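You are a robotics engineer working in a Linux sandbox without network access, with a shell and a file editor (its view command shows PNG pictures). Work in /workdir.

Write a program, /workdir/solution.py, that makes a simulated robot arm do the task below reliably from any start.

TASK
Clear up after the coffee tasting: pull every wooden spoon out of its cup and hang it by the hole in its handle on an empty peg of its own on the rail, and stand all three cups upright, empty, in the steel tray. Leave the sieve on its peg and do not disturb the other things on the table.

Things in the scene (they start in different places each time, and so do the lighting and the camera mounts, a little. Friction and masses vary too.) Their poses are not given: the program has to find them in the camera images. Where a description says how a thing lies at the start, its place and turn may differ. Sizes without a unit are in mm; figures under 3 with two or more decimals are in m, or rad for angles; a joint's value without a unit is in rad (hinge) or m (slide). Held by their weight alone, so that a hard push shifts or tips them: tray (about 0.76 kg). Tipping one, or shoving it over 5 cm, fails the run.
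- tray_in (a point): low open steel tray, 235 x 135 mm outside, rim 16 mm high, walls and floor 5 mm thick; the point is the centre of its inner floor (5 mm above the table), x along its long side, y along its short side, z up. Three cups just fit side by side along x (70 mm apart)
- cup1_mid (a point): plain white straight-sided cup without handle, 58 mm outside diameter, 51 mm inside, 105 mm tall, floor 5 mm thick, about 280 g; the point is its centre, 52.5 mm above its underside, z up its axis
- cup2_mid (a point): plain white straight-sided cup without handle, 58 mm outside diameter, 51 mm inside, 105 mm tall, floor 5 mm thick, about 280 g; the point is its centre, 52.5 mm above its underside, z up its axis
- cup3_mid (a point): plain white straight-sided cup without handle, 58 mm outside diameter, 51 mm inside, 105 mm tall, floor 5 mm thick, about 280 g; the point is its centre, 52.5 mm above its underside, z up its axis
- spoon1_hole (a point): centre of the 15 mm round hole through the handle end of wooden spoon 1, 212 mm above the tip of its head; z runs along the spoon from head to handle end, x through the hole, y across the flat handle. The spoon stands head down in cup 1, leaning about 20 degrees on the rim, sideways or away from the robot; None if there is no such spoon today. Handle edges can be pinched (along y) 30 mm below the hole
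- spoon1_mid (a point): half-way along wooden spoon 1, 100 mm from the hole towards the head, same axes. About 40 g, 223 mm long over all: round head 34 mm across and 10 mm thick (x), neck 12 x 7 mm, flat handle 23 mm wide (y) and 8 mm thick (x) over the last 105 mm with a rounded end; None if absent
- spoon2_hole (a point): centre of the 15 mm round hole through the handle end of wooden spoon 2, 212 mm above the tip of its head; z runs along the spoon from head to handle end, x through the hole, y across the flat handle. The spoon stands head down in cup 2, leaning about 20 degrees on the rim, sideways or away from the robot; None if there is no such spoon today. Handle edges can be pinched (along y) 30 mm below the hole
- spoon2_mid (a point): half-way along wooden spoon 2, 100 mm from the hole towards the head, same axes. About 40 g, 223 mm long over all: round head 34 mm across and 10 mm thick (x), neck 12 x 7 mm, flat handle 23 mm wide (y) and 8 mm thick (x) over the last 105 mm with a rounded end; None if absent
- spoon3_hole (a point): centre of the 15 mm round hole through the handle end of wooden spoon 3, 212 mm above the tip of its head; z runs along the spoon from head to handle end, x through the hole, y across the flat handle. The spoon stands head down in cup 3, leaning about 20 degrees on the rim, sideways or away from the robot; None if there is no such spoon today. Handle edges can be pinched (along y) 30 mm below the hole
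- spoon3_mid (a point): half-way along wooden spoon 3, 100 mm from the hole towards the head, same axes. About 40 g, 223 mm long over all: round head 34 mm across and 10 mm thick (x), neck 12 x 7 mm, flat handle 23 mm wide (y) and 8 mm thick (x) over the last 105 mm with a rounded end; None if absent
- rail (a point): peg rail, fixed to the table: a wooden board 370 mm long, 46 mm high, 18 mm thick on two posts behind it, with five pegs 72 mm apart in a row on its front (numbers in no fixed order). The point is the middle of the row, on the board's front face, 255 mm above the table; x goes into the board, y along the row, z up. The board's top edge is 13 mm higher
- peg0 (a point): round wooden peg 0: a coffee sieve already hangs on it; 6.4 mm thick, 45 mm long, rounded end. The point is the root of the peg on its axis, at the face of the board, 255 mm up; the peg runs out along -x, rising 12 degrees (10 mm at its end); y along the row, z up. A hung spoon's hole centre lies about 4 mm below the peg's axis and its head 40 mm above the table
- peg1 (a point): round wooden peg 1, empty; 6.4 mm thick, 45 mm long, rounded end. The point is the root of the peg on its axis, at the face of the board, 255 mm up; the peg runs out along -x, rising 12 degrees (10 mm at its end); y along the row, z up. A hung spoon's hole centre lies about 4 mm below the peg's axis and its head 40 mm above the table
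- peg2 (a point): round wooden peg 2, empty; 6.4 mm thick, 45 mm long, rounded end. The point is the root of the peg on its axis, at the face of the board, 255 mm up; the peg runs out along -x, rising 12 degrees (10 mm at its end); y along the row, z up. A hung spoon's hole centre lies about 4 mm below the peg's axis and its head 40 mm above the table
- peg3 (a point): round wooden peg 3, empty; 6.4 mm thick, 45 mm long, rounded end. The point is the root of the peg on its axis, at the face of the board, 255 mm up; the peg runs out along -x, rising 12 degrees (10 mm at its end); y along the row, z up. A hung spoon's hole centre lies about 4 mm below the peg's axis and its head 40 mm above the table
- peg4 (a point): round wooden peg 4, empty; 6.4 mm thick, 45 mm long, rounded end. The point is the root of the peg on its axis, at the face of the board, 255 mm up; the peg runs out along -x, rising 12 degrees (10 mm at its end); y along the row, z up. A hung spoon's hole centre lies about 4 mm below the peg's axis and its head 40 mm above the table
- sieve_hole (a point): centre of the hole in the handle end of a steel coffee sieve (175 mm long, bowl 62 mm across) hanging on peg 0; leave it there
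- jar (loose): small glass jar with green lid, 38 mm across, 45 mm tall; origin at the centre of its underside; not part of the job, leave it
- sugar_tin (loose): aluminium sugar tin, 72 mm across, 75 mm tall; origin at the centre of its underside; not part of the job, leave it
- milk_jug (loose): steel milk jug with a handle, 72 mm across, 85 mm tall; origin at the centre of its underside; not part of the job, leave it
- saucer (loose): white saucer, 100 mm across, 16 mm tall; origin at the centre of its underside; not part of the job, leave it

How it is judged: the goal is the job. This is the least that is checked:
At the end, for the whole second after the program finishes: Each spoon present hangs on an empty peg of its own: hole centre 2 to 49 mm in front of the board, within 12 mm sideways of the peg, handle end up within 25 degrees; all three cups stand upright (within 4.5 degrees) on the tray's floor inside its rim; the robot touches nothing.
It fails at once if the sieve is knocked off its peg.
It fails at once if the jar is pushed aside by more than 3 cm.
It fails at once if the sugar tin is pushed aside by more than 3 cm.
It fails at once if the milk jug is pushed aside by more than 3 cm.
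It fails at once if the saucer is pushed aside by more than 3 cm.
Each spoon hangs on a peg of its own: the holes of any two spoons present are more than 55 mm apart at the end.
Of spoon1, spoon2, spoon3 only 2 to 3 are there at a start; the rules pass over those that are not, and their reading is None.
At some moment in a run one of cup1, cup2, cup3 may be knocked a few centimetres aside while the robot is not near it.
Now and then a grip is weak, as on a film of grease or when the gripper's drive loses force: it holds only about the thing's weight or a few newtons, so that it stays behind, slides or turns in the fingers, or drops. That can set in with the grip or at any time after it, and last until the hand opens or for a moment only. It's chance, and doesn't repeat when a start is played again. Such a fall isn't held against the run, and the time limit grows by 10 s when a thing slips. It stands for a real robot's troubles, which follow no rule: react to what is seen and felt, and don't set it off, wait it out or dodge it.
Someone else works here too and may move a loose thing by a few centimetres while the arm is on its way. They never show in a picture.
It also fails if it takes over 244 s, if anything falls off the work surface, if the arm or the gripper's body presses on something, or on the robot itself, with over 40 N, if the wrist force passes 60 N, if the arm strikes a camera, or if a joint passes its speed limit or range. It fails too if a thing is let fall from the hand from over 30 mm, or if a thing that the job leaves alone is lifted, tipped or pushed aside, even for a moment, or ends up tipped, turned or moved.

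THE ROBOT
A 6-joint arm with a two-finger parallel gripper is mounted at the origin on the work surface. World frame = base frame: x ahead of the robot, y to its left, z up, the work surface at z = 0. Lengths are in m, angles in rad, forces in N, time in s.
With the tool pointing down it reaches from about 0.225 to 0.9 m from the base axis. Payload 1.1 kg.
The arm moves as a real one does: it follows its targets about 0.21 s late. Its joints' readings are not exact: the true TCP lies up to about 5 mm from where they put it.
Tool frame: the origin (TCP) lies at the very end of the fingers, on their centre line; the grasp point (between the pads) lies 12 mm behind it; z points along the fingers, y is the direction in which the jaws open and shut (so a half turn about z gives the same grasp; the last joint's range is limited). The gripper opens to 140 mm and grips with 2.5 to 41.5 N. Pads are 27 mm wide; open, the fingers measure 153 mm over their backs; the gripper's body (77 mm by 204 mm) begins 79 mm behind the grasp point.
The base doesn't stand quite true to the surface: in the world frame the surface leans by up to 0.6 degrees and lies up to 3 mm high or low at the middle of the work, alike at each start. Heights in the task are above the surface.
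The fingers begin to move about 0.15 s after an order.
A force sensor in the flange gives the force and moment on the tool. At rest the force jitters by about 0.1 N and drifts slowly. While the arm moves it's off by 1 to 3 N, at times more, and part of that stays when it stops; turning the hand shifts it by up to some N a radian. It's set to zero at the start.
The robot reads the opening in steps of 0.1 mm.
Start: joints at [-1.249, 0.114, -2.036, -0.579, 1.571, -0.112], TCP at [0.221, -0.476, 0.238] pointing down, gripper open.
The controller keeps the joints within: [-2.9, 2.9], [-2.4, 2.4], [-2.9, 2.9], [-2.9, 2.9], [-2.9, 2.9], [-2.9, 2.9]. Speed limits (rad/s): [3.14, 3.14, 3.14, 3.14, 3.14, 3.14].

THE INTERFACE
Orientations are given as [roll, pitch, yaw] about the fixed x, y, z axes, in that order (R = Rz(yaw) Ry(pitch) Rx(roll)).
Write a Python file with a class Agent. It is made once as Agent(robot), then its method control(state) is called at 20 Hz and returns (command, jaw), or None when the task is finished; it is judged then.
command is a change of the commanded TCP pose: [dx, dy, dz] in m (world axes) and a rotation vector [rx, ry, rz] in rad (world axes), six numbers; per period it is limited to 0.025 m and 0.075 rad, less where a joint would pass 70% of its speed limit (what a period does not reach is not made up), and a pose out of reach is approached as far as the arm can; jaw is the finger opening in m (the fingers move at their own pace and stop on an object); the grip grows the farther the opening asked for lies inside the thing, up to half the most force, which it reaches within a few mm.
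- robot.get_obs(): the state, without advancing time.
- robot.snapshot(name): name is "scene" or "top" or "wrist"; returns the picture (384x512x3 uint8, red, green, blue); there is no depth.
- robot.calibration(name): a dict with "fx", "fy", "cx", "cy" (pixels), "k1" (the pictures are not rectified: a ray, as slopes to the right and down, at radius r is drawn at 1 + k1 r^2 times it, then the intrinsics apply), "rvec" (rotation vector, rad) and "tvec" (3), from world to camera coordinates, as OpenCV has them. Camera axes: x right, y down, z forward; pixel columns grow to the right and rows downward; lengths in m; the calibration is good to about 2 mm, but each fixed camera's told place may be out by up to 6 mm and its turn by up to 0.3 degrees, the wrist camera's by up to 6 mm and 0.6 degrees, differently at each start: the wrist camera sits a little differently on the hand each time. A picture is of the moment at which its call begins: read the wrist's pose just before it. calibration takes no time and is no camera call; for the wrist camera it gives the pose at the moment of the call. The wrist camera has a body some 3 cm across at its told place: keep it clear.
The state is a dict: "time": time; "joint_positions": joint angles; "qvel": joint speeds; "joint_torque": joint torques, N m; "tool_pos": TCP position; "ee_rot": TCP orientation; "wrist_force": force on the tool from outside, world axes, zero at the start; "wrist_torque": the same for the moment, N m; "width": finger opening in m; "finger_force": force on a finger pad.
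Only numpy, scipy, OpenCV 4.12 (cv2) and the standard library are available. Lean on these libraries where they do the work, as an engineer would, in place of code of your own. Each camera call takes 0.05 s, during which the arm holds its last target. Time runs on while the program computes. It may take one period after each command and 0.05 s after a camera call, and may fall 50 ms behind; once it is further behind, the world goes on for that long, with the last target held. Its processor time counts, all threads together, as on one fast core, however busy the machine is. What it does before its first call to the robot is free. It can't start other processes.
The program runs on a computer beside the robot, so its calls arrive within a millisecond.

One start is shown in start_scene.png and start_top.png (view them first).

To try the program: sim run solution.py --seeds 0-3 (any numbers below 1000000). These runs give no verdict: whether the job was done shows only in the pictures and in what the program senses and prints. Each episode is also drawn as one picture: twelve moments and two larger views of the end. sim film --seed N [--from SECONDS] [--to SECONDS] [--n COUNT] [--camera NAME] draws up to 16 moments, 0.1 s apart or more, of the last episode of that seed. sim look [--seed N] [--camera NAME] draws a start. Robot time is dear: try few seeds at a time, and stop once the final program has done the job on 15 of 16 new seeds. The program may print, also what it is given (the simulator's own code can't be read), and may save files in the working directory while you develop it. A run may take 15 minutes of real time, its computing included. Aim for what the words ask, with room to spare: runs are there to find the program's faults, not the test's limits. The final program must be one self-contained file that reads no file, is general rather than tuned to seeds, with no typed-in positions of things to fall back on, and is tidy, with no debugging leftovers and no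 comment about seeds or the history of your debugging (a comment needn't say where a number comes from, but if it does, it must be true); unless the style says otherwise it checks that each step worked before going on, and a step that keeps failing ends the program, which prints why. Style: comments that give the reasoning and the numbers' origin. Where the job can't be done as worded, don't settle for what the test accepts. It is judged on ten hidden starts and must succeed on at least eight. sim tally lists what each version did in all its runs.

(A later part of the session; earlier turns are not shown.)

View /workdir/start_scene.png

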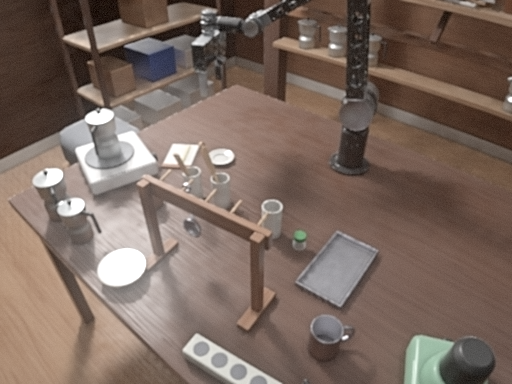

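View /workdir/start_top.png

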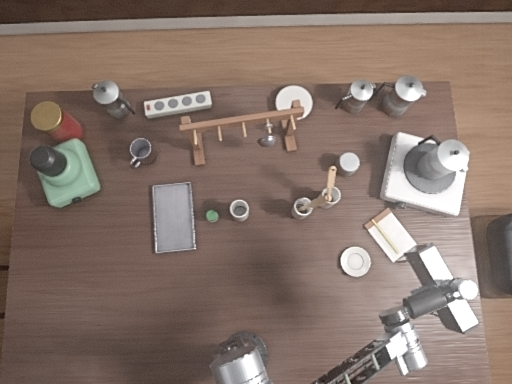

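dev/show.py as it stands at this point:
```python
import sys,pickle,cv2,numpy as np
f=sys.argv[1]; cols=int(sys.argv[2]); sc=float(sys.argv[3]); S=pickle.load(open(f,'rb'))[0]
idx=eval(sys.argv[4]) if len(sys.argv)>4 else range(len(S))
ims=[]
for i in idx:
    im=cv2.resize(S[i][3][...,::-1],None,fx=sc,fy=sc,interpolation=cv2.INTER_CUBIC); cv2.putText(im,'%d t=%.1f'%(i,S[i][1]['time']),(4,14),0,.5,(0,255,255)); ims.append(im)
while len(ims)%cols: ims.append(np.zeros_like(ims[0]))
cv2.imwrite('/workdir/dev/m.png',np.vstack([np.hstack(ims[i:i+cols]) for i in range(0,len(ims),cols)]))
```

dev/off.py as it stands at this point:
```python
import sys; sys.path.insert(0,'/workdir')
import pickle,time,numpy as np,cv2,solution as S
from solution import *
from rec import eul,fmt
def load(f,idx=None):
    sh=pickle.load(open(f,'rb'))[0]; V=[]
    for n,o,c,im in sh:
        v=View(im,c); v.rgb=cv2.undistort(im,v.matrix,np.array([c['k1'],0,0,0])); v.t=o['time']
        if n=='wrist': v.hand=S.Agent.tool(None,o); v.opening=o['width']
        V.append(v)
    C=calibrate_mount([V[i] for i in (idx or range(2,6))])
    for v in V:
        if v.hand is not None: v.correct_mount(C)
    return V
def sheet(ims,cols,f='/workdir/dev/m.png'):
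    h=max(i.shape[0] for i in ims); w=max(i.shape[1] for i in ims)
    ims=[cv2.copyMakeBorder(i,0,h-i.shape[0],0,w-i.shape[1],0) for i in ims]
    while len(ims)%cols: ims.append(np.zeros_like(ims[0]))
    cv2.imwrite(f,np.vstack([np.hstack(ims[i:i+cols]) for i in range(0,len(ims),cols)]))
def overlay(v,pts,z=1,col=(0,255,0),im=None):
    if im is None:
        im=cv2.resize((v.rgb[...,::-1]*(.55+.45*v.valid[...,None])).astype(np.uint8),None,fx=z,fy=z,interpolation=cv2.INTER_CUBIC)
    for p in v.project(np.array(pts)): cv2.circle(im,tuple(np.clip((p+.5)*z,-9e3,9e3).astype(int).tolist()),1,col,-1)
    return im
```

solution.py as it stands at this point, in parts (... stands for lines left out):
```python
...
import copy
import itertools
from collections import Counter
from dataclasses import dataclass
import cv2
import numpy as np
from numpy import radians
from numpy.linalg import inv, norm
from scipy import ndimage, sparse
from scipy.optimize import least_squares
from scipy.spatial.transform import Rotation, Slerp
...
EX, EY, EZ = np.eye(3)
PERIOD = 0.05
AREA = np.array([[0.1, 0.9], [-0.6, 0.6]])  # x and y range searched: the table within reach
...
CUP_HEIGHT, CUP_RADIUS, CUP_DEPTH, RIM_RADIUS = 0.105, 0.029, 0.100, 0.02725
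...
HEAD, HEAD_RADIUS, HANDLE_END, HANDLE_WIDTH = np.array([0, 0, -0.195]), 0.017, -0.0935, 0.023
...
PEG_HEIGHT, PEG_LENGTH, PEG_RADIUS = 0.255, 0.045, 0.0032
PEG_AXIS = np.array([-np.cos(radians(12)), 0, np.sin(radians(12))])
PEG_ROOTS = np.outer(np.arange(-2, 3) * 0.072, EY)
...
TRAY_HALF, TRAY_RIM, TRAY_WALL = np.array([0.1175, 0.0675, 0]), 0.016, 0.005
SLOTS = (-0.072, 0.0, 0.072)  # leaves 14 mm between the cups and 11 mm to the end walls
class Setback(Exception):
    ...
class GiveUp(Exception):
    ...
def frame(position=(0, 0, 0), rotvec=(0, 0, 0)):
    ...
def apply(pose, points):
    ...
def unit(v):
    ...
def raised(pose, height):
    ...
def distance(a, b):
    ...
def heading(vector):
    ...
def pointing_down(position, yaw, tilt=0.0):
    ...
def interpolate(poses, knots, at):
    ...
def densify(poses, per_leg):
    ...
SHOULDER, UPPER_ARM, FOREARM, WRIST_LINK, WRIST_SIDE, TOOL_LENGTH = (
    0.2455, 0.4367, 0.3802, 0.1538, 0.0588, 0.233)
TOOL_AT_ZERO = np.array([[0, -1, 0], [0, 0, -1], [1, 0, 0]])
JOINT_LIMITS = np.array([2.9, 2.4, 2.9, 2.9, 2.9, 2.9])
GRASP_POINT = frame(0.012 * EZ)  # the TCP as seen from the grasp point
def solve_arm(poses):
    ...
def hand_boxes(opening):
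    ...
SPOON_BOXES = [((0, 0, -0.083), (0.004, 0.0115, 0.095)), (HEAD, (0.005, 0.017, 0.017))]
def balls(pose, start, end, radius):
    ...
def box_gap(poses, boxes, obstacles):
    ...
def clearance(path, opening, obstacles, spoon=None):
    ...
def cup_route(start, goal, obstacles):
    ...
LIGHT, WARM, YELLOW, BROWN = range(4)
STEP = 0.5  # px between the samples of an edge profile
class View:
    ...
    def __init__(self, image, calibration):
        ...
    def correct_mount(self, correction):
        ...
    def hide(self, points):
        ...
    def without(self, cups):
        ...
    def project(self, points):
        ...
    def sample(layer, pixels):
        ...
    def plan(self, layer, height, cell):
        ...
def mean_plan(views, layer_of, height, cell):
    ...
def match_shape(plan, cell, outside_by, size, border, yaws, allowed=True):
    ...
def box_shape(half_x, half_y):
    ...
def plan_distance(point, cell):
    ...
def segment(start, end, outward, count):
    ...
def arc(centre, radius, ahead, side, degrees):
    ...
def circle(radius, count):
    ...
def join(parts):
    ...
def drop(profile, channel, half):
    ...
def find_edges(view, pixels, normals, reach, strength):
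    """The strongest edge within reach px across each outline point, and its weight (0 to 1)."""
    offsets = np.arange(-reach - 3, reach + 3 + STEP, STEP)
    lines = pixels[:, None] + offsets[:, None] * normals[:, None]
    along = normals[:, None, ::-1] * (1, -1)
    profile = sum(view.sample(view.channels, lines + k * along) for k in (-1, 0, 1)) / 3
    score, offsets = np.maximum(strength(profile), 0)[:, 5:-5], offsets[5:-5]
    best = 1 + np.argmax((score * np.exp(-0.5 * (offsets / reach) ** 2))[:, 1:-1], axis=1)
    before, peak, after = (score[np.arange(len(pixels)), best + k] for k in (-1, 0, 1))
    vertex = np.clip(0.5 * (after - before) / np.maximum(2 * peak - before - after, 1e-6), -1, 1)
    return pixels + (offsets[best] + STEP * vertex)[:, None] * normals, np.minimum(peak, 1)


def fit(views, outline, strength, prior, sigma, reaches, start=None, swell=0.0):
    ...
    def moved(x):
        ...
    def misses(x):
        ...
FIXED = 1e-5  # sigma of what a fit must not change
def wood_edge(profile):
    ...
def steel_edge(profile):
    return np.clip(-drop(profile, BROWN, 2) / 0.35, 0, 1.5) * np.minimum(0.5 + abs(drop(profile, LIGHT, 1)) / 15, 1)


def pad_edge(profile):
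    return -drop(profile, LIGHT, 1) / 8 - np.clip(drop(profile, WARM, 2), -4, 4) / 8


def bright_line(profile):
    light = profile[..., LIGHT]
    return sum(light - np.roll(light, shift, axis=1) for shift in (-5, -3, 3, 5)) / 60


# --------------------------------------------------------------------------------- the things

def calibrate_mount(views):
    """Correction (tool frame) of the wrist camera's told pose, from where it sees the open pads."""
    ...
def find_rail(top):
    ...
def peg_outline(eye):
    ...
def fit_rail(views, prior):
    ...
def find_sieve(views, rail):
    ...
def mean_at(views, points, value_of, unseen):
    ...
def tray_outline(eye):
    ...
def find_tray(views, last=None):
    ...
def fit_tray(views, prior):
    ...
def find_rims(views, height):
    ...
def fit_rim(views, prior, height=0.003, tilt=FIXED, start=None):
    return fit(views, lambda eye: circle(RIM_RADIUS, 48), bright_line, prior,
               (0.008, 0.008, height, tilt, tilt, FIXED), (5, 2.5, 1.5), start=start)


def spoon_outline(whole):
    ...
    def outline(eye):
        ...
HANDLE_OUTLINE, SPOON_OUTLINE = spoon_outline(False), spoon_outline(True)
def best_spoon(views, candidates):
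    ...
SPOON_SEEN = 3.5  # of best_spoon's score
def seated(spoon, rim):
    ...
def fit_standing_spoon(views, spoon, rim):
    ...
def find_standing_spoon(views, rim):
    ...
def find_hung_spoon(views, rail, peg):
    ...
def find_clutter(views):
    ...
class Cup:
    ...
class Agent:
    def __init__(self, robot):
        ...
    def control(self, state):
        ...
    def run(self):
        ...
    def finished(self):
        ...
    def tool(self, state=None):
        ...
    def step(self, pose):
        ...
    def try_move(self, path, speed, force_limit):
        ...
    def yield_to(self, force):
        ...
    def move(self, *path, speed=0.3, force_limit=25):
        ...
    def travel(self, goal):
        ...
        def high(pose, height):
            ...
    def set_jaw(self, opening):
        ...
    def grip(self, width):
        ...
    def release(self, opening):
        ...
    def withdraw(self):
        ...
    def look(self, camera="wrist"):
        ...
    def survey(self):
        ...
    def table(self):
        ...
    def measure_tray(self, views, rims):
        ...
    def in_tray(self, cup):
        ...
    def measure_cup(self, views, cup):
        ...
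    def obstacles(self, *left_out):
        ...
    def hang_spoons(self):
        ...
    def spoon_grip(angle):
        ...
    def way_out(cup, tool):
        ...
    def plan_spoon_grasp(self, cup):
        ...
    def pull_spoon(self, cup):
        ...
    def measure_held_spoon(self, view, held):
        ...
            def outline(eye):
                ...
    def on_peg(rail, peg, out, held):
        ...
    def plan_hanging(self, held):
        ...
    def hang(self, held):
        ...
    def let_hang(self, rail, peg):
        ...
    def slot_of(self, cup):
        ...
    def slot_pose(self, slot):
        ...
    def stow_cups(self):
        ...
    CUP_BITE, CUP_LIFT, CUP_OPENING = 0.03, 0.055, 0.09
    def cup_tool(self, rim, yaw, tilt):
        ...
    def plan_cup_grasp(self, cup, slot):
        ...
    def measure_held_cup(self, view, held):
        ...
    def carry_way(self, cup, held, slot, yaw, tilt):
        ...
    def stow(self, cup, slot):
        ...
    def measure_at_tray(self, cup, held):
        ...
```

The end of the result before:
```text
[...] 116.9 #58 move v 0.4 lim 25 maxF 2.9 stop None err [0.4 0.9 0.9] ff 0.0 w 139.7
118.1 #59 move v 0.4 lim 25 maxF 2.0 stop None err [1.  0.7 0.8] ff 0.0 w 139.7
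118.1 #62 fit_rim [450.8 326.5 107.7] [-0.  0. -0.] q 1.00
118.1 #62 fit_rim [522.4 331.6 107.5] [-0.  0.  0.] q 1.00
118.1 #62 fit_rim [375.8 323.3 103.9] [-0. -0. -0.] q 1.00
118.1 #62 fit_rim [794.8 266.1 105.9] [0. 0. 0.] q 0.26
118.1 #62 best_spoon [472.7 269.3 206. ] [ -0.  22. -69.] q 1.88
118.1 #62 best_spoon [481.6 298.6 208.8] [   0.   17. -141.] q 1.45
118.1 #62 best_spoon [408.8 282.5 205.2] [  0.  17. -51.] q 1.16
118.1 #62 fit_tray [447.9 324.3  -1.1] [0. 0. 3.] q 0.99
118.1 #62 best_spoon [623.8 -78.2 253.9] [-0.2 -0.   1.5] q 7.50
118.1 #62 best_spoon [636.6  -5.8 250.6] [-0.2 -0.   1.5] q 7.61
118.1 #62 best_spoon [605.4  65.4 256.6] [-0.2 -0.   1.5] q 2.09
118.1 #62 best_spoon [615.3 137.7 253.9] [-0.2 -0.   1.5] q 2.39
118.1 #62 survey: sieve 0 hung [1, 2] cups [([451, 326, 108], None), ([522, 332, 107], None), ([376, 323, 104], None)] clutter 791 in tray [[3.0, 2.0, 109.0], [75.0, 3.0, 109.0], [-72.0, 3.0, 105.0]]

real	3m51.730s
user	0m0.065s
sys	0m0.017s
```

```bash
cd /workdir; python3 - <<'E'
import pickle,numpy as np
np.set_printoptions(precision=1,suppress=True,linewidth=200)
S,L=pickle.load(open('data/r3.pkl','rb'))
for a,b in ((10.4,12.2),(54.7,56.6)):
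  for s in L:
    if a<s['time']<b: print('%.2f %.1f %.1f'%(s['time'],s['width']*1e3,s['finger_force']),s['tool_pos']*1e3,s['wrist_force'])
E
python3 dev/show.py data/r3.pkl 4 1 "[8,17,18,26,35,36,39,40,42,43,44,45,46,54,55,56]"; sim film --seed 3 --from 10.8 --to 12.3 --n 16 --camera wrist
```

View /workdir/dev/m.png

```text
10.42 55.0 0.0 [ 537.6 -198.2  163.1] [-1.1 -0.1 -1.1]
10.52 55.0 0.0 [ 537.8 -198.4  163. ] [-1.1 -0.  -0.8]
10.57 55.0 0.0 [ 537.9 -198.4  162.9] [-1.   0.3 -0.9]
10.62 55.0 0.0 [ 537.9 -198.4  162.8] [-1.2 -0.  -1. ]
10.67 50.3 0.0 [ 537.9 -198.4  162.7] [-0.8 -0.  -1. ]
10.72 41.5 0.0 [ 537.9 -198.5  162.6] [-0.7 -0.1 -1.2]
10.77 31.4 0.0 [ 537.9 -198.5  162.5] [-0.7  0.  -1. ]
10.82 22.9 20.7 [ 537.9 -198.5  162.5] [-1.1  0.4  0.6]
10.87 22.9 20.7 [ 537.9 -198.6  162.5] [-1.2  0.  -0.6]
10.92 22.9 20.7 [ 537.9 -198.6  162.5] [-1.3 -0.  -0.2]
10.97 22.9 20.7 [ 537.9 -198.6  162.5] [-1.2  0.1 -0.1]
11.02 22.9 15.5 [ 537.9 -198.6  162.5] [-1.5  0.1  0. ]
11.07 23.0 2.8 [ 538.  -198.7  162.6] [-0.9  0.3 -1.1]
11.12 23.0 1.4 [ 538.  -198.9  163.1] [-0.3  0.4 -1.8]
11.17 23.0 1.3 [ 538.2 -199.5  165.1] [-0.7  0.3 -2. ]
11.22 23.0 1.3 [ 538.8 -200.4  168.4] [-0.7 -0.3 -1.1]
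11.27 23.0 1.3 [ 539.6 -201.4  172.6] [-0.9  0.1 -2.3]
11.32 23.0 1.3 [ 540.3 -202.6  177.1] [-1.1 -0.  -1.9]
11.37 23.0 1.3 [ 541.1 -203.7  181.8] [-0.2  0.4 -0.7]
11.42 23.0 1.3 [ 541.8 -204.9  186.5] [-0.3  0.  -1.4]
11.47 22.9 1.3 [ 542.4 -206.1  191.1] [-1.  -0.  -1.9]
11.52 22.9 1.3 [ 543.  -207.1  195.7] [-0.3  0.1 -1.6]
11.57 22.0 1.2 [ 543.4 -207.9  200.4] [-1.1  0.6 -1.3]
11.62 21.9 1.2 [ 543.7 -208.4  205.2] [ 0.  -0.1 -1.5]
11.67 21.6 1.2 [ 543.9 -208.7  210. ] [-0.2 -0.4 -1.9]
11.72 16.7 0.0 [ 544.  -209.   214.9] [-0.8  0.4 -1.5]
11.77 14.3 0.0 [ 544.1 -209.1  219.8] [-0.7 -0.6 -1.2]
11.82 13.4 0.0 [ 544.2 -209.2  224.5] [-0.8 -0.2 -1.8]
11.87 13.1 0.0 [ 544.3 -209.3  228.4] [ 0.5  0.2 -1.4]
11.92 17.9 0.0 [ 544.3 -209.3  230.8] [ 0.2  0.3 -0.9]
11.97 26.6 0.0 [ 544.2 -209.2  232. ] [-0.   0.1 -1.1]
12.02 35.7 0.0 [ 544.  -209.1  232.4] [-0.3  0.  -1.2]
12.07 39.6 0.0 [ 543.9 -209.1  232.6] [-0.4 -0.2 -1.4]
12.12 41.0 0.0 [ 543.8 -209.   232.6] [-0.2  0.1 -1.2]
12.17 41.5 0.0 [ 543.8 -209.   232.6] [-0.1 -0.2 -1.5]
54.73 55.0 0.0 [ 535.2 -201.3  163.8] [-0.5  0.3 -0.6]
54.83 55.0 0.0 [ 535.5 -201.5  163.6] [-0.3  0.1 -0.7]
54.88 55.0 0.0 [ 535.6 -201.6  163.6] [-0.8 -0.  -0.8]
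54.93 55.0 0.0 [ 535.7 -201.6  163.5] [-0.5 -0.3 -0.7]
54.98 50.3 0.0 [ 535.7 -201.7  163.4] [-0.6  0.  -0.6]
55.03 41.5 0.0 [ 535.7 -201.7  163.3] [-0.8  0.1 -0.8]
55.08 31.4 0.0 [ 535.7 -201.7  163.2] [-0.9  0.  -0.9]
55.13 22.9 20.7 [ 535.8 -201.7  163.2] [-0.5 -0.9 -0.5]
55.18 22.9 20.7 [ 535.8 -201.7  163.2] [-0.2  0.1 -0.9]
55.23 22.9 20.7 [ 535.9 -201.7  163.2] [-0.2 -0.  -0.7]
55.28 22.9 20.7 [ 535.9 -201.7  163.1] [-0.4 -0.  -0.5]
55.33 22.9 20.7 [ 535.9 -201.7  163.2] [-0.3  0.  -0.6]
55.38 22.9 20.7 [ 535.9 -201.8  163.2] [-0.6  0.4 -1.2]
55.43 22.9 20.7 [ 535.9 -202.   163.8] [-0.6  0.4 -1.8]
55.48 22.9 20.7 [ 536.2 -202.5  165.8] [-0.8 -0.  -2.1]
55.53 22.9 20.7 [ 536.9 -203.2  169.1] [-0.3  0.1 -2.1]
55.58 22.9 20.7 [ 537.7 -204.   173.2] [-0.1  0.1 -1.9]
55.63 22.9 20.7 [ 538.6 -204.8  177.8] [-0.3  0.4 -1.8]
55.68 22.9 20.7 [ 539.6 -205.6  182.5] [-0.1 -0.1 -1.5]
55.73 22.9 20.7 [ 540.5 -206.5  187.3] [-0.2 -0.4 -1.7]
55.78 22.9 20.7 [ 541.3 -207.3  192. ] [-0.8 -0.1 -1.8]
55.83 22.9 20.7 [ 542.  -208.   196.6] [-0.4  0.5 -1.9]
55.88 22.9 20.7 [ 542.6 -208.6  201.3] [ 0.2  0.4 -1.5]
55.93 22.9 20.7 [ 542.9 -209.   206.1] [-0.3  0.3 -1.1]
55.98 22.9 20.7 [ 543.1 -209.2  210.9] [ 0.1 -0.2 -1.1]
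56.03 22.9 20.7 [ 543.2 -209.3  215.7] [-0.2 -0.3 -1. ]
56.08 22.9 20.7 [ 543.3 -209.4  220.6] [-0.2 -0.1 -2.1]
56.13 22.9 20.7 [ 543.4 -209.5  225.5] [-0.2 -0.6 -2.2]
56.18 22.9 20.7 [ 543.4 -209.5  230.3] [-0.7  0.5 -1.6]
56.23 22.9 20.7 [ 543.4 -209.5  235.2] [ 0.6 -0.4 -2.2]
56.28 22.9 20.7 [ 543.4 -209.5  240. ] [-0.4 -0.1 -1.8]
56.33 22.9 20.7 [ 543.4 -209.5  244.9] [-0.3 -0.3 -1.5]
56.38 22.9 20.7 [ 543.4 -209.5  249.8] [-0.4 -0.6 -1.4]
56.43 22.9 20.7 [ 543.4 -209.5  254.6] [-0.  -0.6 -1.9]
56.48 22.9 20.7 [ 543.4 -209.5  259.5] [ 0.  -0.5 -1.4]
56.53 22.9 20.7 [ 543.4 -209.5  264.3] [-0.5  0.1 -1.8]
56.58 22.9 20.7 [ 543.4 -209.5  269.2] [-0.1  0.3 -1.3]
picture: /workdir/pics/part_0_3.png
```

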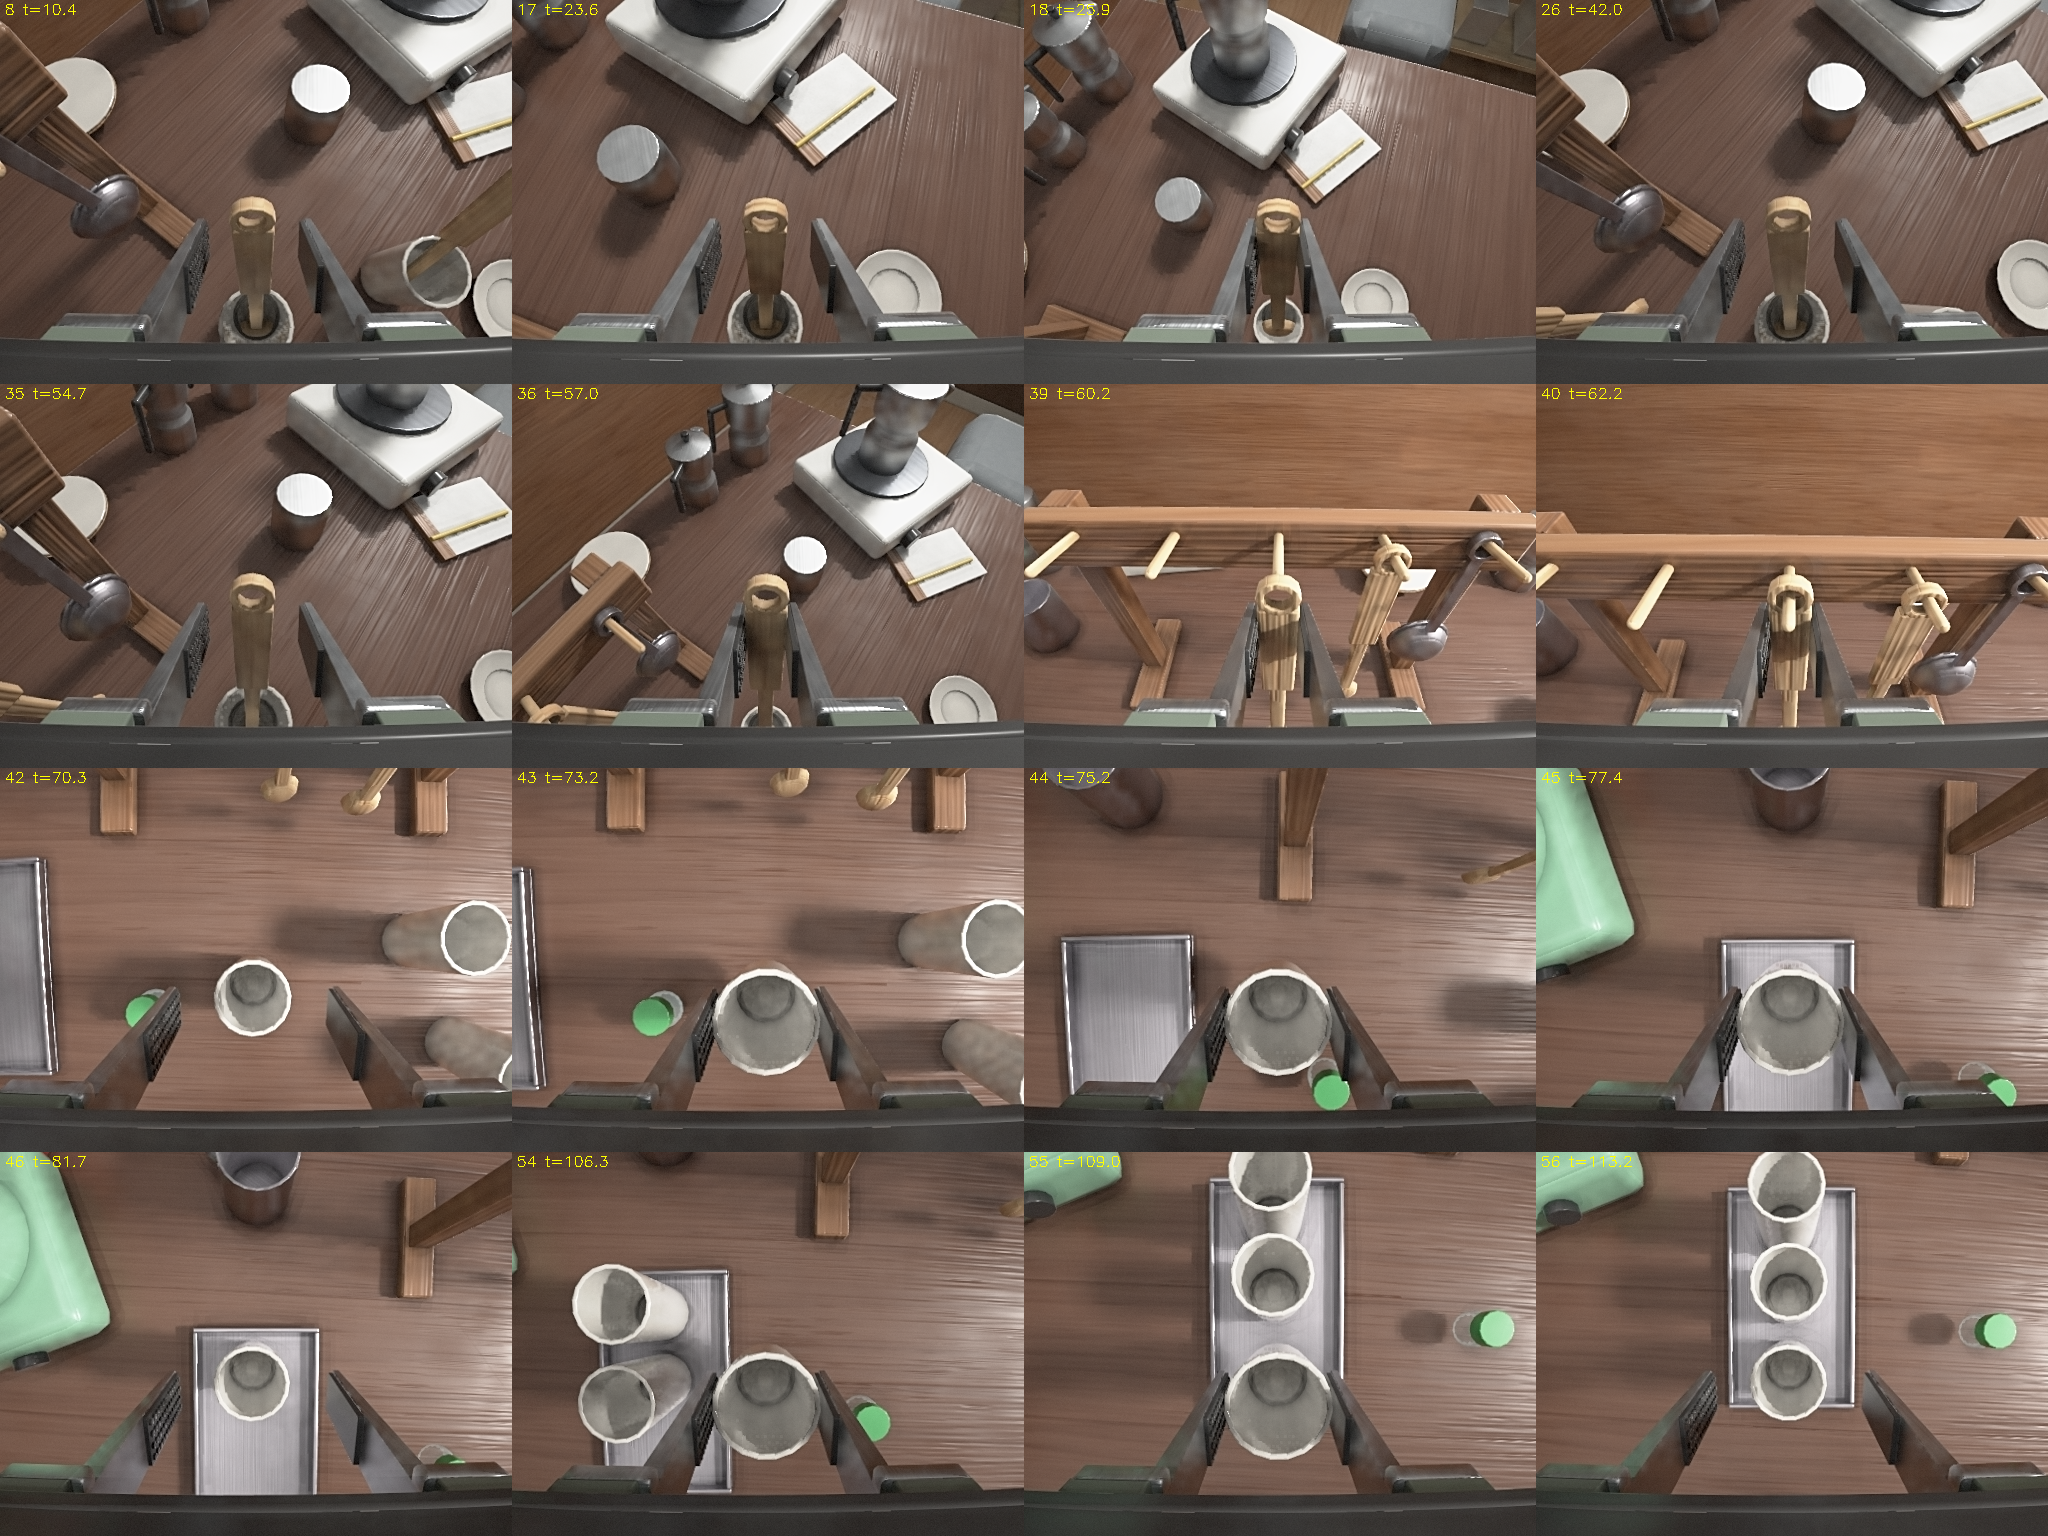

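```bash
cd /workdir; python3 - <<'E'
import pickle,numpy as np
np.set_printoptions(precision=1,suppress=True,linewidth=200)
S,L=pickle.load(open('data/r3.pkl','rb'))
for s in L:
    if 42.3<s['time']<43.6: print('%.2f %.1f %.1f'%(s['time'],s['width']*1e3,s['finger_force']),s['tool_pos']*1e3,s['wrist_force'])
print([ '%.1f'%s['wrist_force'][2] for s in L if 71.5<s['time']<82][::2])
s=open('solution.py').read()
def rep(a,b):
    global s
    assert s.count(a)==1,(a,s.count(a)); s=s.replace(a,b)
rep('''def bright_line(profile):
    light = profile[..., LIGHT]
    return sum(light - np.roll(light, shift, axis=1) for shift in (-5, -3, 3, 5)) / 60
''','''def bright_line(width):
    """Strength of a bright line about this many px wide: a step up and, that far on, a step down."""
    def strength(profile):
        steps, half = np.clip(drop(profile, LIGHT, 1) / 40, -0.6, 0.6), width / 2 / STEP
        return ndimage.shift(steps, (0, -half), order=1) - ndimage.shift(steps, (0, half), order=1)
    return strength
''')
rep('''    return fit(views, lambda eye: circle(RIM_RADIUS, 48), bright_line, prior,
''','''    width = np.mean([0.0035 * view.matrix[0, 0] / distance(view.pose, prior) for view in views])
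    return fit(views, lambda eye: circle(RIM_RADIUS, 48), bright_line(max(width, 2.5)), prior,
''')
rep("np.arange(-reach - 3, reach + 3 + STEP, STEP)","np.arange(-reach - 5, reach + 5 + STEP, STEP)  # 5 px extra for the filters")
rep("[:, 5:-5], offsets[5:-5]","[:, 9:-9], offsets[9:-9]")
open('solution.py','w').write(s)
E
cd dev; cat > t2.py <<'E'
from off import *
V=load('../data/r3.pkl'); ims=[]
for i,p in ((7,(501,-155,101)),(42,(454,13,104)),(43,(453,13,158)),(44,(523,170,158)),(45,(521,324,158)),(46,(523,330,107)),(47,(500,-155,101)),(48,(500,-155,155)),(49,(498,198,158)),(53,(389,-208,157)),(54,(471,219,158)),(55,(375,318,158))):
    pr=frame(np.array(p)/1e3); r,q=fit_rim([V[i]],pr,.01); print(i,fmt(r),'%.2f'%q,fmt(inv(V[i].hand)@r),[ '%.1f %.2f'%(a[2,3]*1e3,b) for a,b in (fit_rim([V[i]],pr,.01,.03,raised(pr,-d)) for d in (0,.012,.024))])
    c=((V[i].project(r[:3,3]))*3).astype(int); im=overlay(V[i],apply(r,circle(RIM_RADIUS,48)[0]),3); ims.append(im[c[1]-190:c[1]+190,c[0]-190:c[0]+190])
sheet(ims,4)
for x in find_rims(V[2:6],.103): r,q=fit_rim(V[2:6],x); print(fmt(r),q)
E
python3 t2.py
```

View /workdir/dev/m.png

```text
42.32 31.4 0.0 [ 535.4 -199.9  162.6] [-0.3 -0.1 -0.8]
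42.37 22.9 20.8 [ 535.4 -199.9  162.6] [-0.3 -0.2 -0.6]
42.42 22.9 20.7 [ 535.5 -200.   162.5] [-0.2 -0.1 -0.5]
42.47 22.9 20.7 [ 535.5 -200.   162.5] [-0.4 -0.2 -0.7]
42.52 22.9 20.7 [ 535.5 -200.   162.5] [-0.4 -0.2 -0.6]
42.57 22.9 6.6 [ 535.5 -200.   162.5] [-0.4  0.2 -0.8]
42.62 23.0 1.3 [ 535.6 -200.1  162.7] [-0.5  0.3 -1. ]
42.67 23.0 0.9 [ 535.6 -200.3  163.4] [-0.5  0.2 -0.8]
42.72 23.0 0.9 [ 535.9 -200.8  165.4] [-0.8 -0.5 -1.5]
42.77 23.0 0.9 [ 536.6 -201.6  168.7] [ 0.4  0.  -1.6]
42.82 23.0 0.9 [ 537.4 -202.5  172.8] [ 0.6 -0.5 -1.7]
42.87 23.0 0.9 [ 538.2 -203.5  177.4] [-0.7 -0.2 -2.1]
42.92 23.0 0.9 [ 539.1 -204.5  182. ] [-0.2  0.4 -1.4]
42.97 23.0 0.9 [ 539.9 -205.5  186.7] [-0.   0.2 -1.2]
43.02 23.0 0.9 [ 540.6 -206.5  191.3] [-0.8 -0.3 -1.3]
43.07 22.9 0.8 [ 541.3 -207.3  195.9] [-1.  -0.1 -1.9]
43.12 22.0 0.6 [ 541.7 -208.   200.6] [-0.1 -0.3 -1. ]
43.17 21.9 0.8 [ 542.1 -208.4  205.4] [ 0.   0.2 -0.5]
43.22 21.0 0.5 [ 542.3 -208.7  210.2] [ 0.1 -0.6 -0.4]
43.27 15.8 0.0 [ 542.4 -208.9  215. ] [ 0.4 -0.3 -0.6]
43.32 14.0 0.0 [ 542.5 -209.   219.9] [-0.8  0.3 -1. ]
43.37 13.4 0.0 [ 542.6 -209.1  224.7] [-0.6 -0.3 -1.3]
43.42 13.1 0.0 [ 542.8 -209.1  228.5] [-0.6 -0.5 -1.2]
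43.47 17.9 0.0 [ 542.8 -209.1  231. ] [-0.5 -0.3 -0.2]
43.52 26.6 0.0 [ 542.7 -209.1  232.2] [-0.4  0.1 -1.1]
43.57 35.4 0.0 [ 542.5 -209.   232.6] [-0.1  0.3 -0.9]
['-0.5', '-0.3', '-0.1', '-0.2', '-0.2', '-0.3', '1.2', '1.0', '-4.6', '-4.4', '-4.7', '-4.9', '-3.8', '-4.8', '-4.1', '-4.4', '-5.0', '-5.0', '-4.6', '-4.6', '-4.4', '-4.7', '-5.2', '-4.1', '-4.0', '-4.9', '-3.3', '-5.1', '-4.6', '-4.9', '-3.6', '-4.4', '-4.4', '-4.3', '-4.1', '-4.4', '-4.1', '-3.7', '-4.4', '-3.4', '-4.9', '-4.5', '-4.5', '-4.6', '-3.8', '-4.0', '-4.2', '-4.3', '-4.9', '-4.3', '-4.2', '-4.4', '-4.4', '-3.7', '-3.8', '-3.7', '-3.8', '-4.1', '-3.1', '-4.2', '-4.3', '-4.2', '-3.9', '-3.6', '-4.4', '-3.6', '-3.4', '-4.1', '-3.6', '-3.5', '-3.3', '-3.5', '-3.7', '-4.0', '-3.8', '-4.2', '-4.2', '-4.2', '-4.2', '-0.1', '-0.7', '-0.5', '-0.9', '-0.9', '-1.7', '-0.9', '0.1', '-1.2', '-1.3', '-0.4', '-0.6', '-1.1', '-1.1', '-1.4']
7 [ 501.2 -155.4   98.8] [0. 0. 0.] 0.82 [-83.1  -0.7 103.9] [-155.9  -23.6  -51.4] ['98.8 0.82', '98.7 0.82', '98.2 0.82']
42 [453.1  13.7  99.8] [ 0. -0. -0.] 0.96 [-10.6  -0.6  38.4] [179.7 -12.2   1.5] ['99.9 0.96', '99.9 0.96', '99.8 0.96']
43 [452.7  12.  154. ] [ 0. -0. -0.] 0.80 [  1.8   0.8 -25. ] [179.7 -12.    1.5] ['154.0 0.79', '154.1 0.79', '150.4 0.51']
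44 [521.6 170.6 156.9] [ 0. -0. -0.] 0.83 [  1.8   0.8 -25. ] [179.5 -12.1   2.6] ['156.9 0.83', '156.6 0.81', '156.8 0.83']
45 [520.  324.  155.7] [ 0. -0.  0.] 0.70 [  1.2   1.  -24. ] [179.3 -12.1   3.3] ['156.0 0.73', '156.0 0.72', '155.7 0.69']
46 [523.7 330.8 102.6] [-0. -0. -0.] 0.88 [-14.2  -1.3  43.9] [179.4 -12.1   3.3] ['102.6 0.88', '102.6 0.88', '102.6 0.88']
47 [ 501.4 -155.    99.4] [ 0. -0. -0.] 0.96 [-10.6   0.2  35.3] [179.7 -12.1   1.6] ['99.5 0.97', '99.5 0.97', '99.5 0.97']
48 [ 501.1 -156.6  153.7] [ 0.  0. -0.] 0.79 [  4.2   0.8 -28.9] [179.7 -12.1   1.5] ['153.7 0.79', '153.8 0.79', '153.1 0.76']
49 [499.9 198.6 161.6] [ 0.  0. -0.] 0.84 [  4.1   0.9 -28.7] [179.5 -12.1   2.6] ['161.6 0.84', '161.5 0.85', '157.4 0.45']
53 [ 388.8 -210.1  153.8] [ 0. -0.  0.] 0.69 [  2.3   0.8 -25.7] [179.6 -12.    1.5] ['153.9 0.69', '154.0 0.69', '154.0 0.68']
54 [470.2 218.6 161.4] [ 0. -0.  0.] 0.82 [  2.4   0.8 -26.2] [179.4 -12.1   2.7] ['161.5 0.82', '161.0 0.80', '161.0 0.80']
55 [374.8 318.  156.7] [ 0. -0.  0.] 0.83 [  1.9   0.9 -25.6] [179.4 -12.1   3.2] ['156.8 0.82', '156.8 0.81', '156.6 0.80']
[ 411.8 -276.4  102. ] [-0. -0.  0.] 0.8964326
[452.9  14.1 103.1] [-0. -0. -0.] 0.9518334
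[ 501.  -154.3  101.9] [-0.  0.  0.] 0.8445822
[801.1 267.1 102.8] [ 0.  0. -0.] 0.23002121
```

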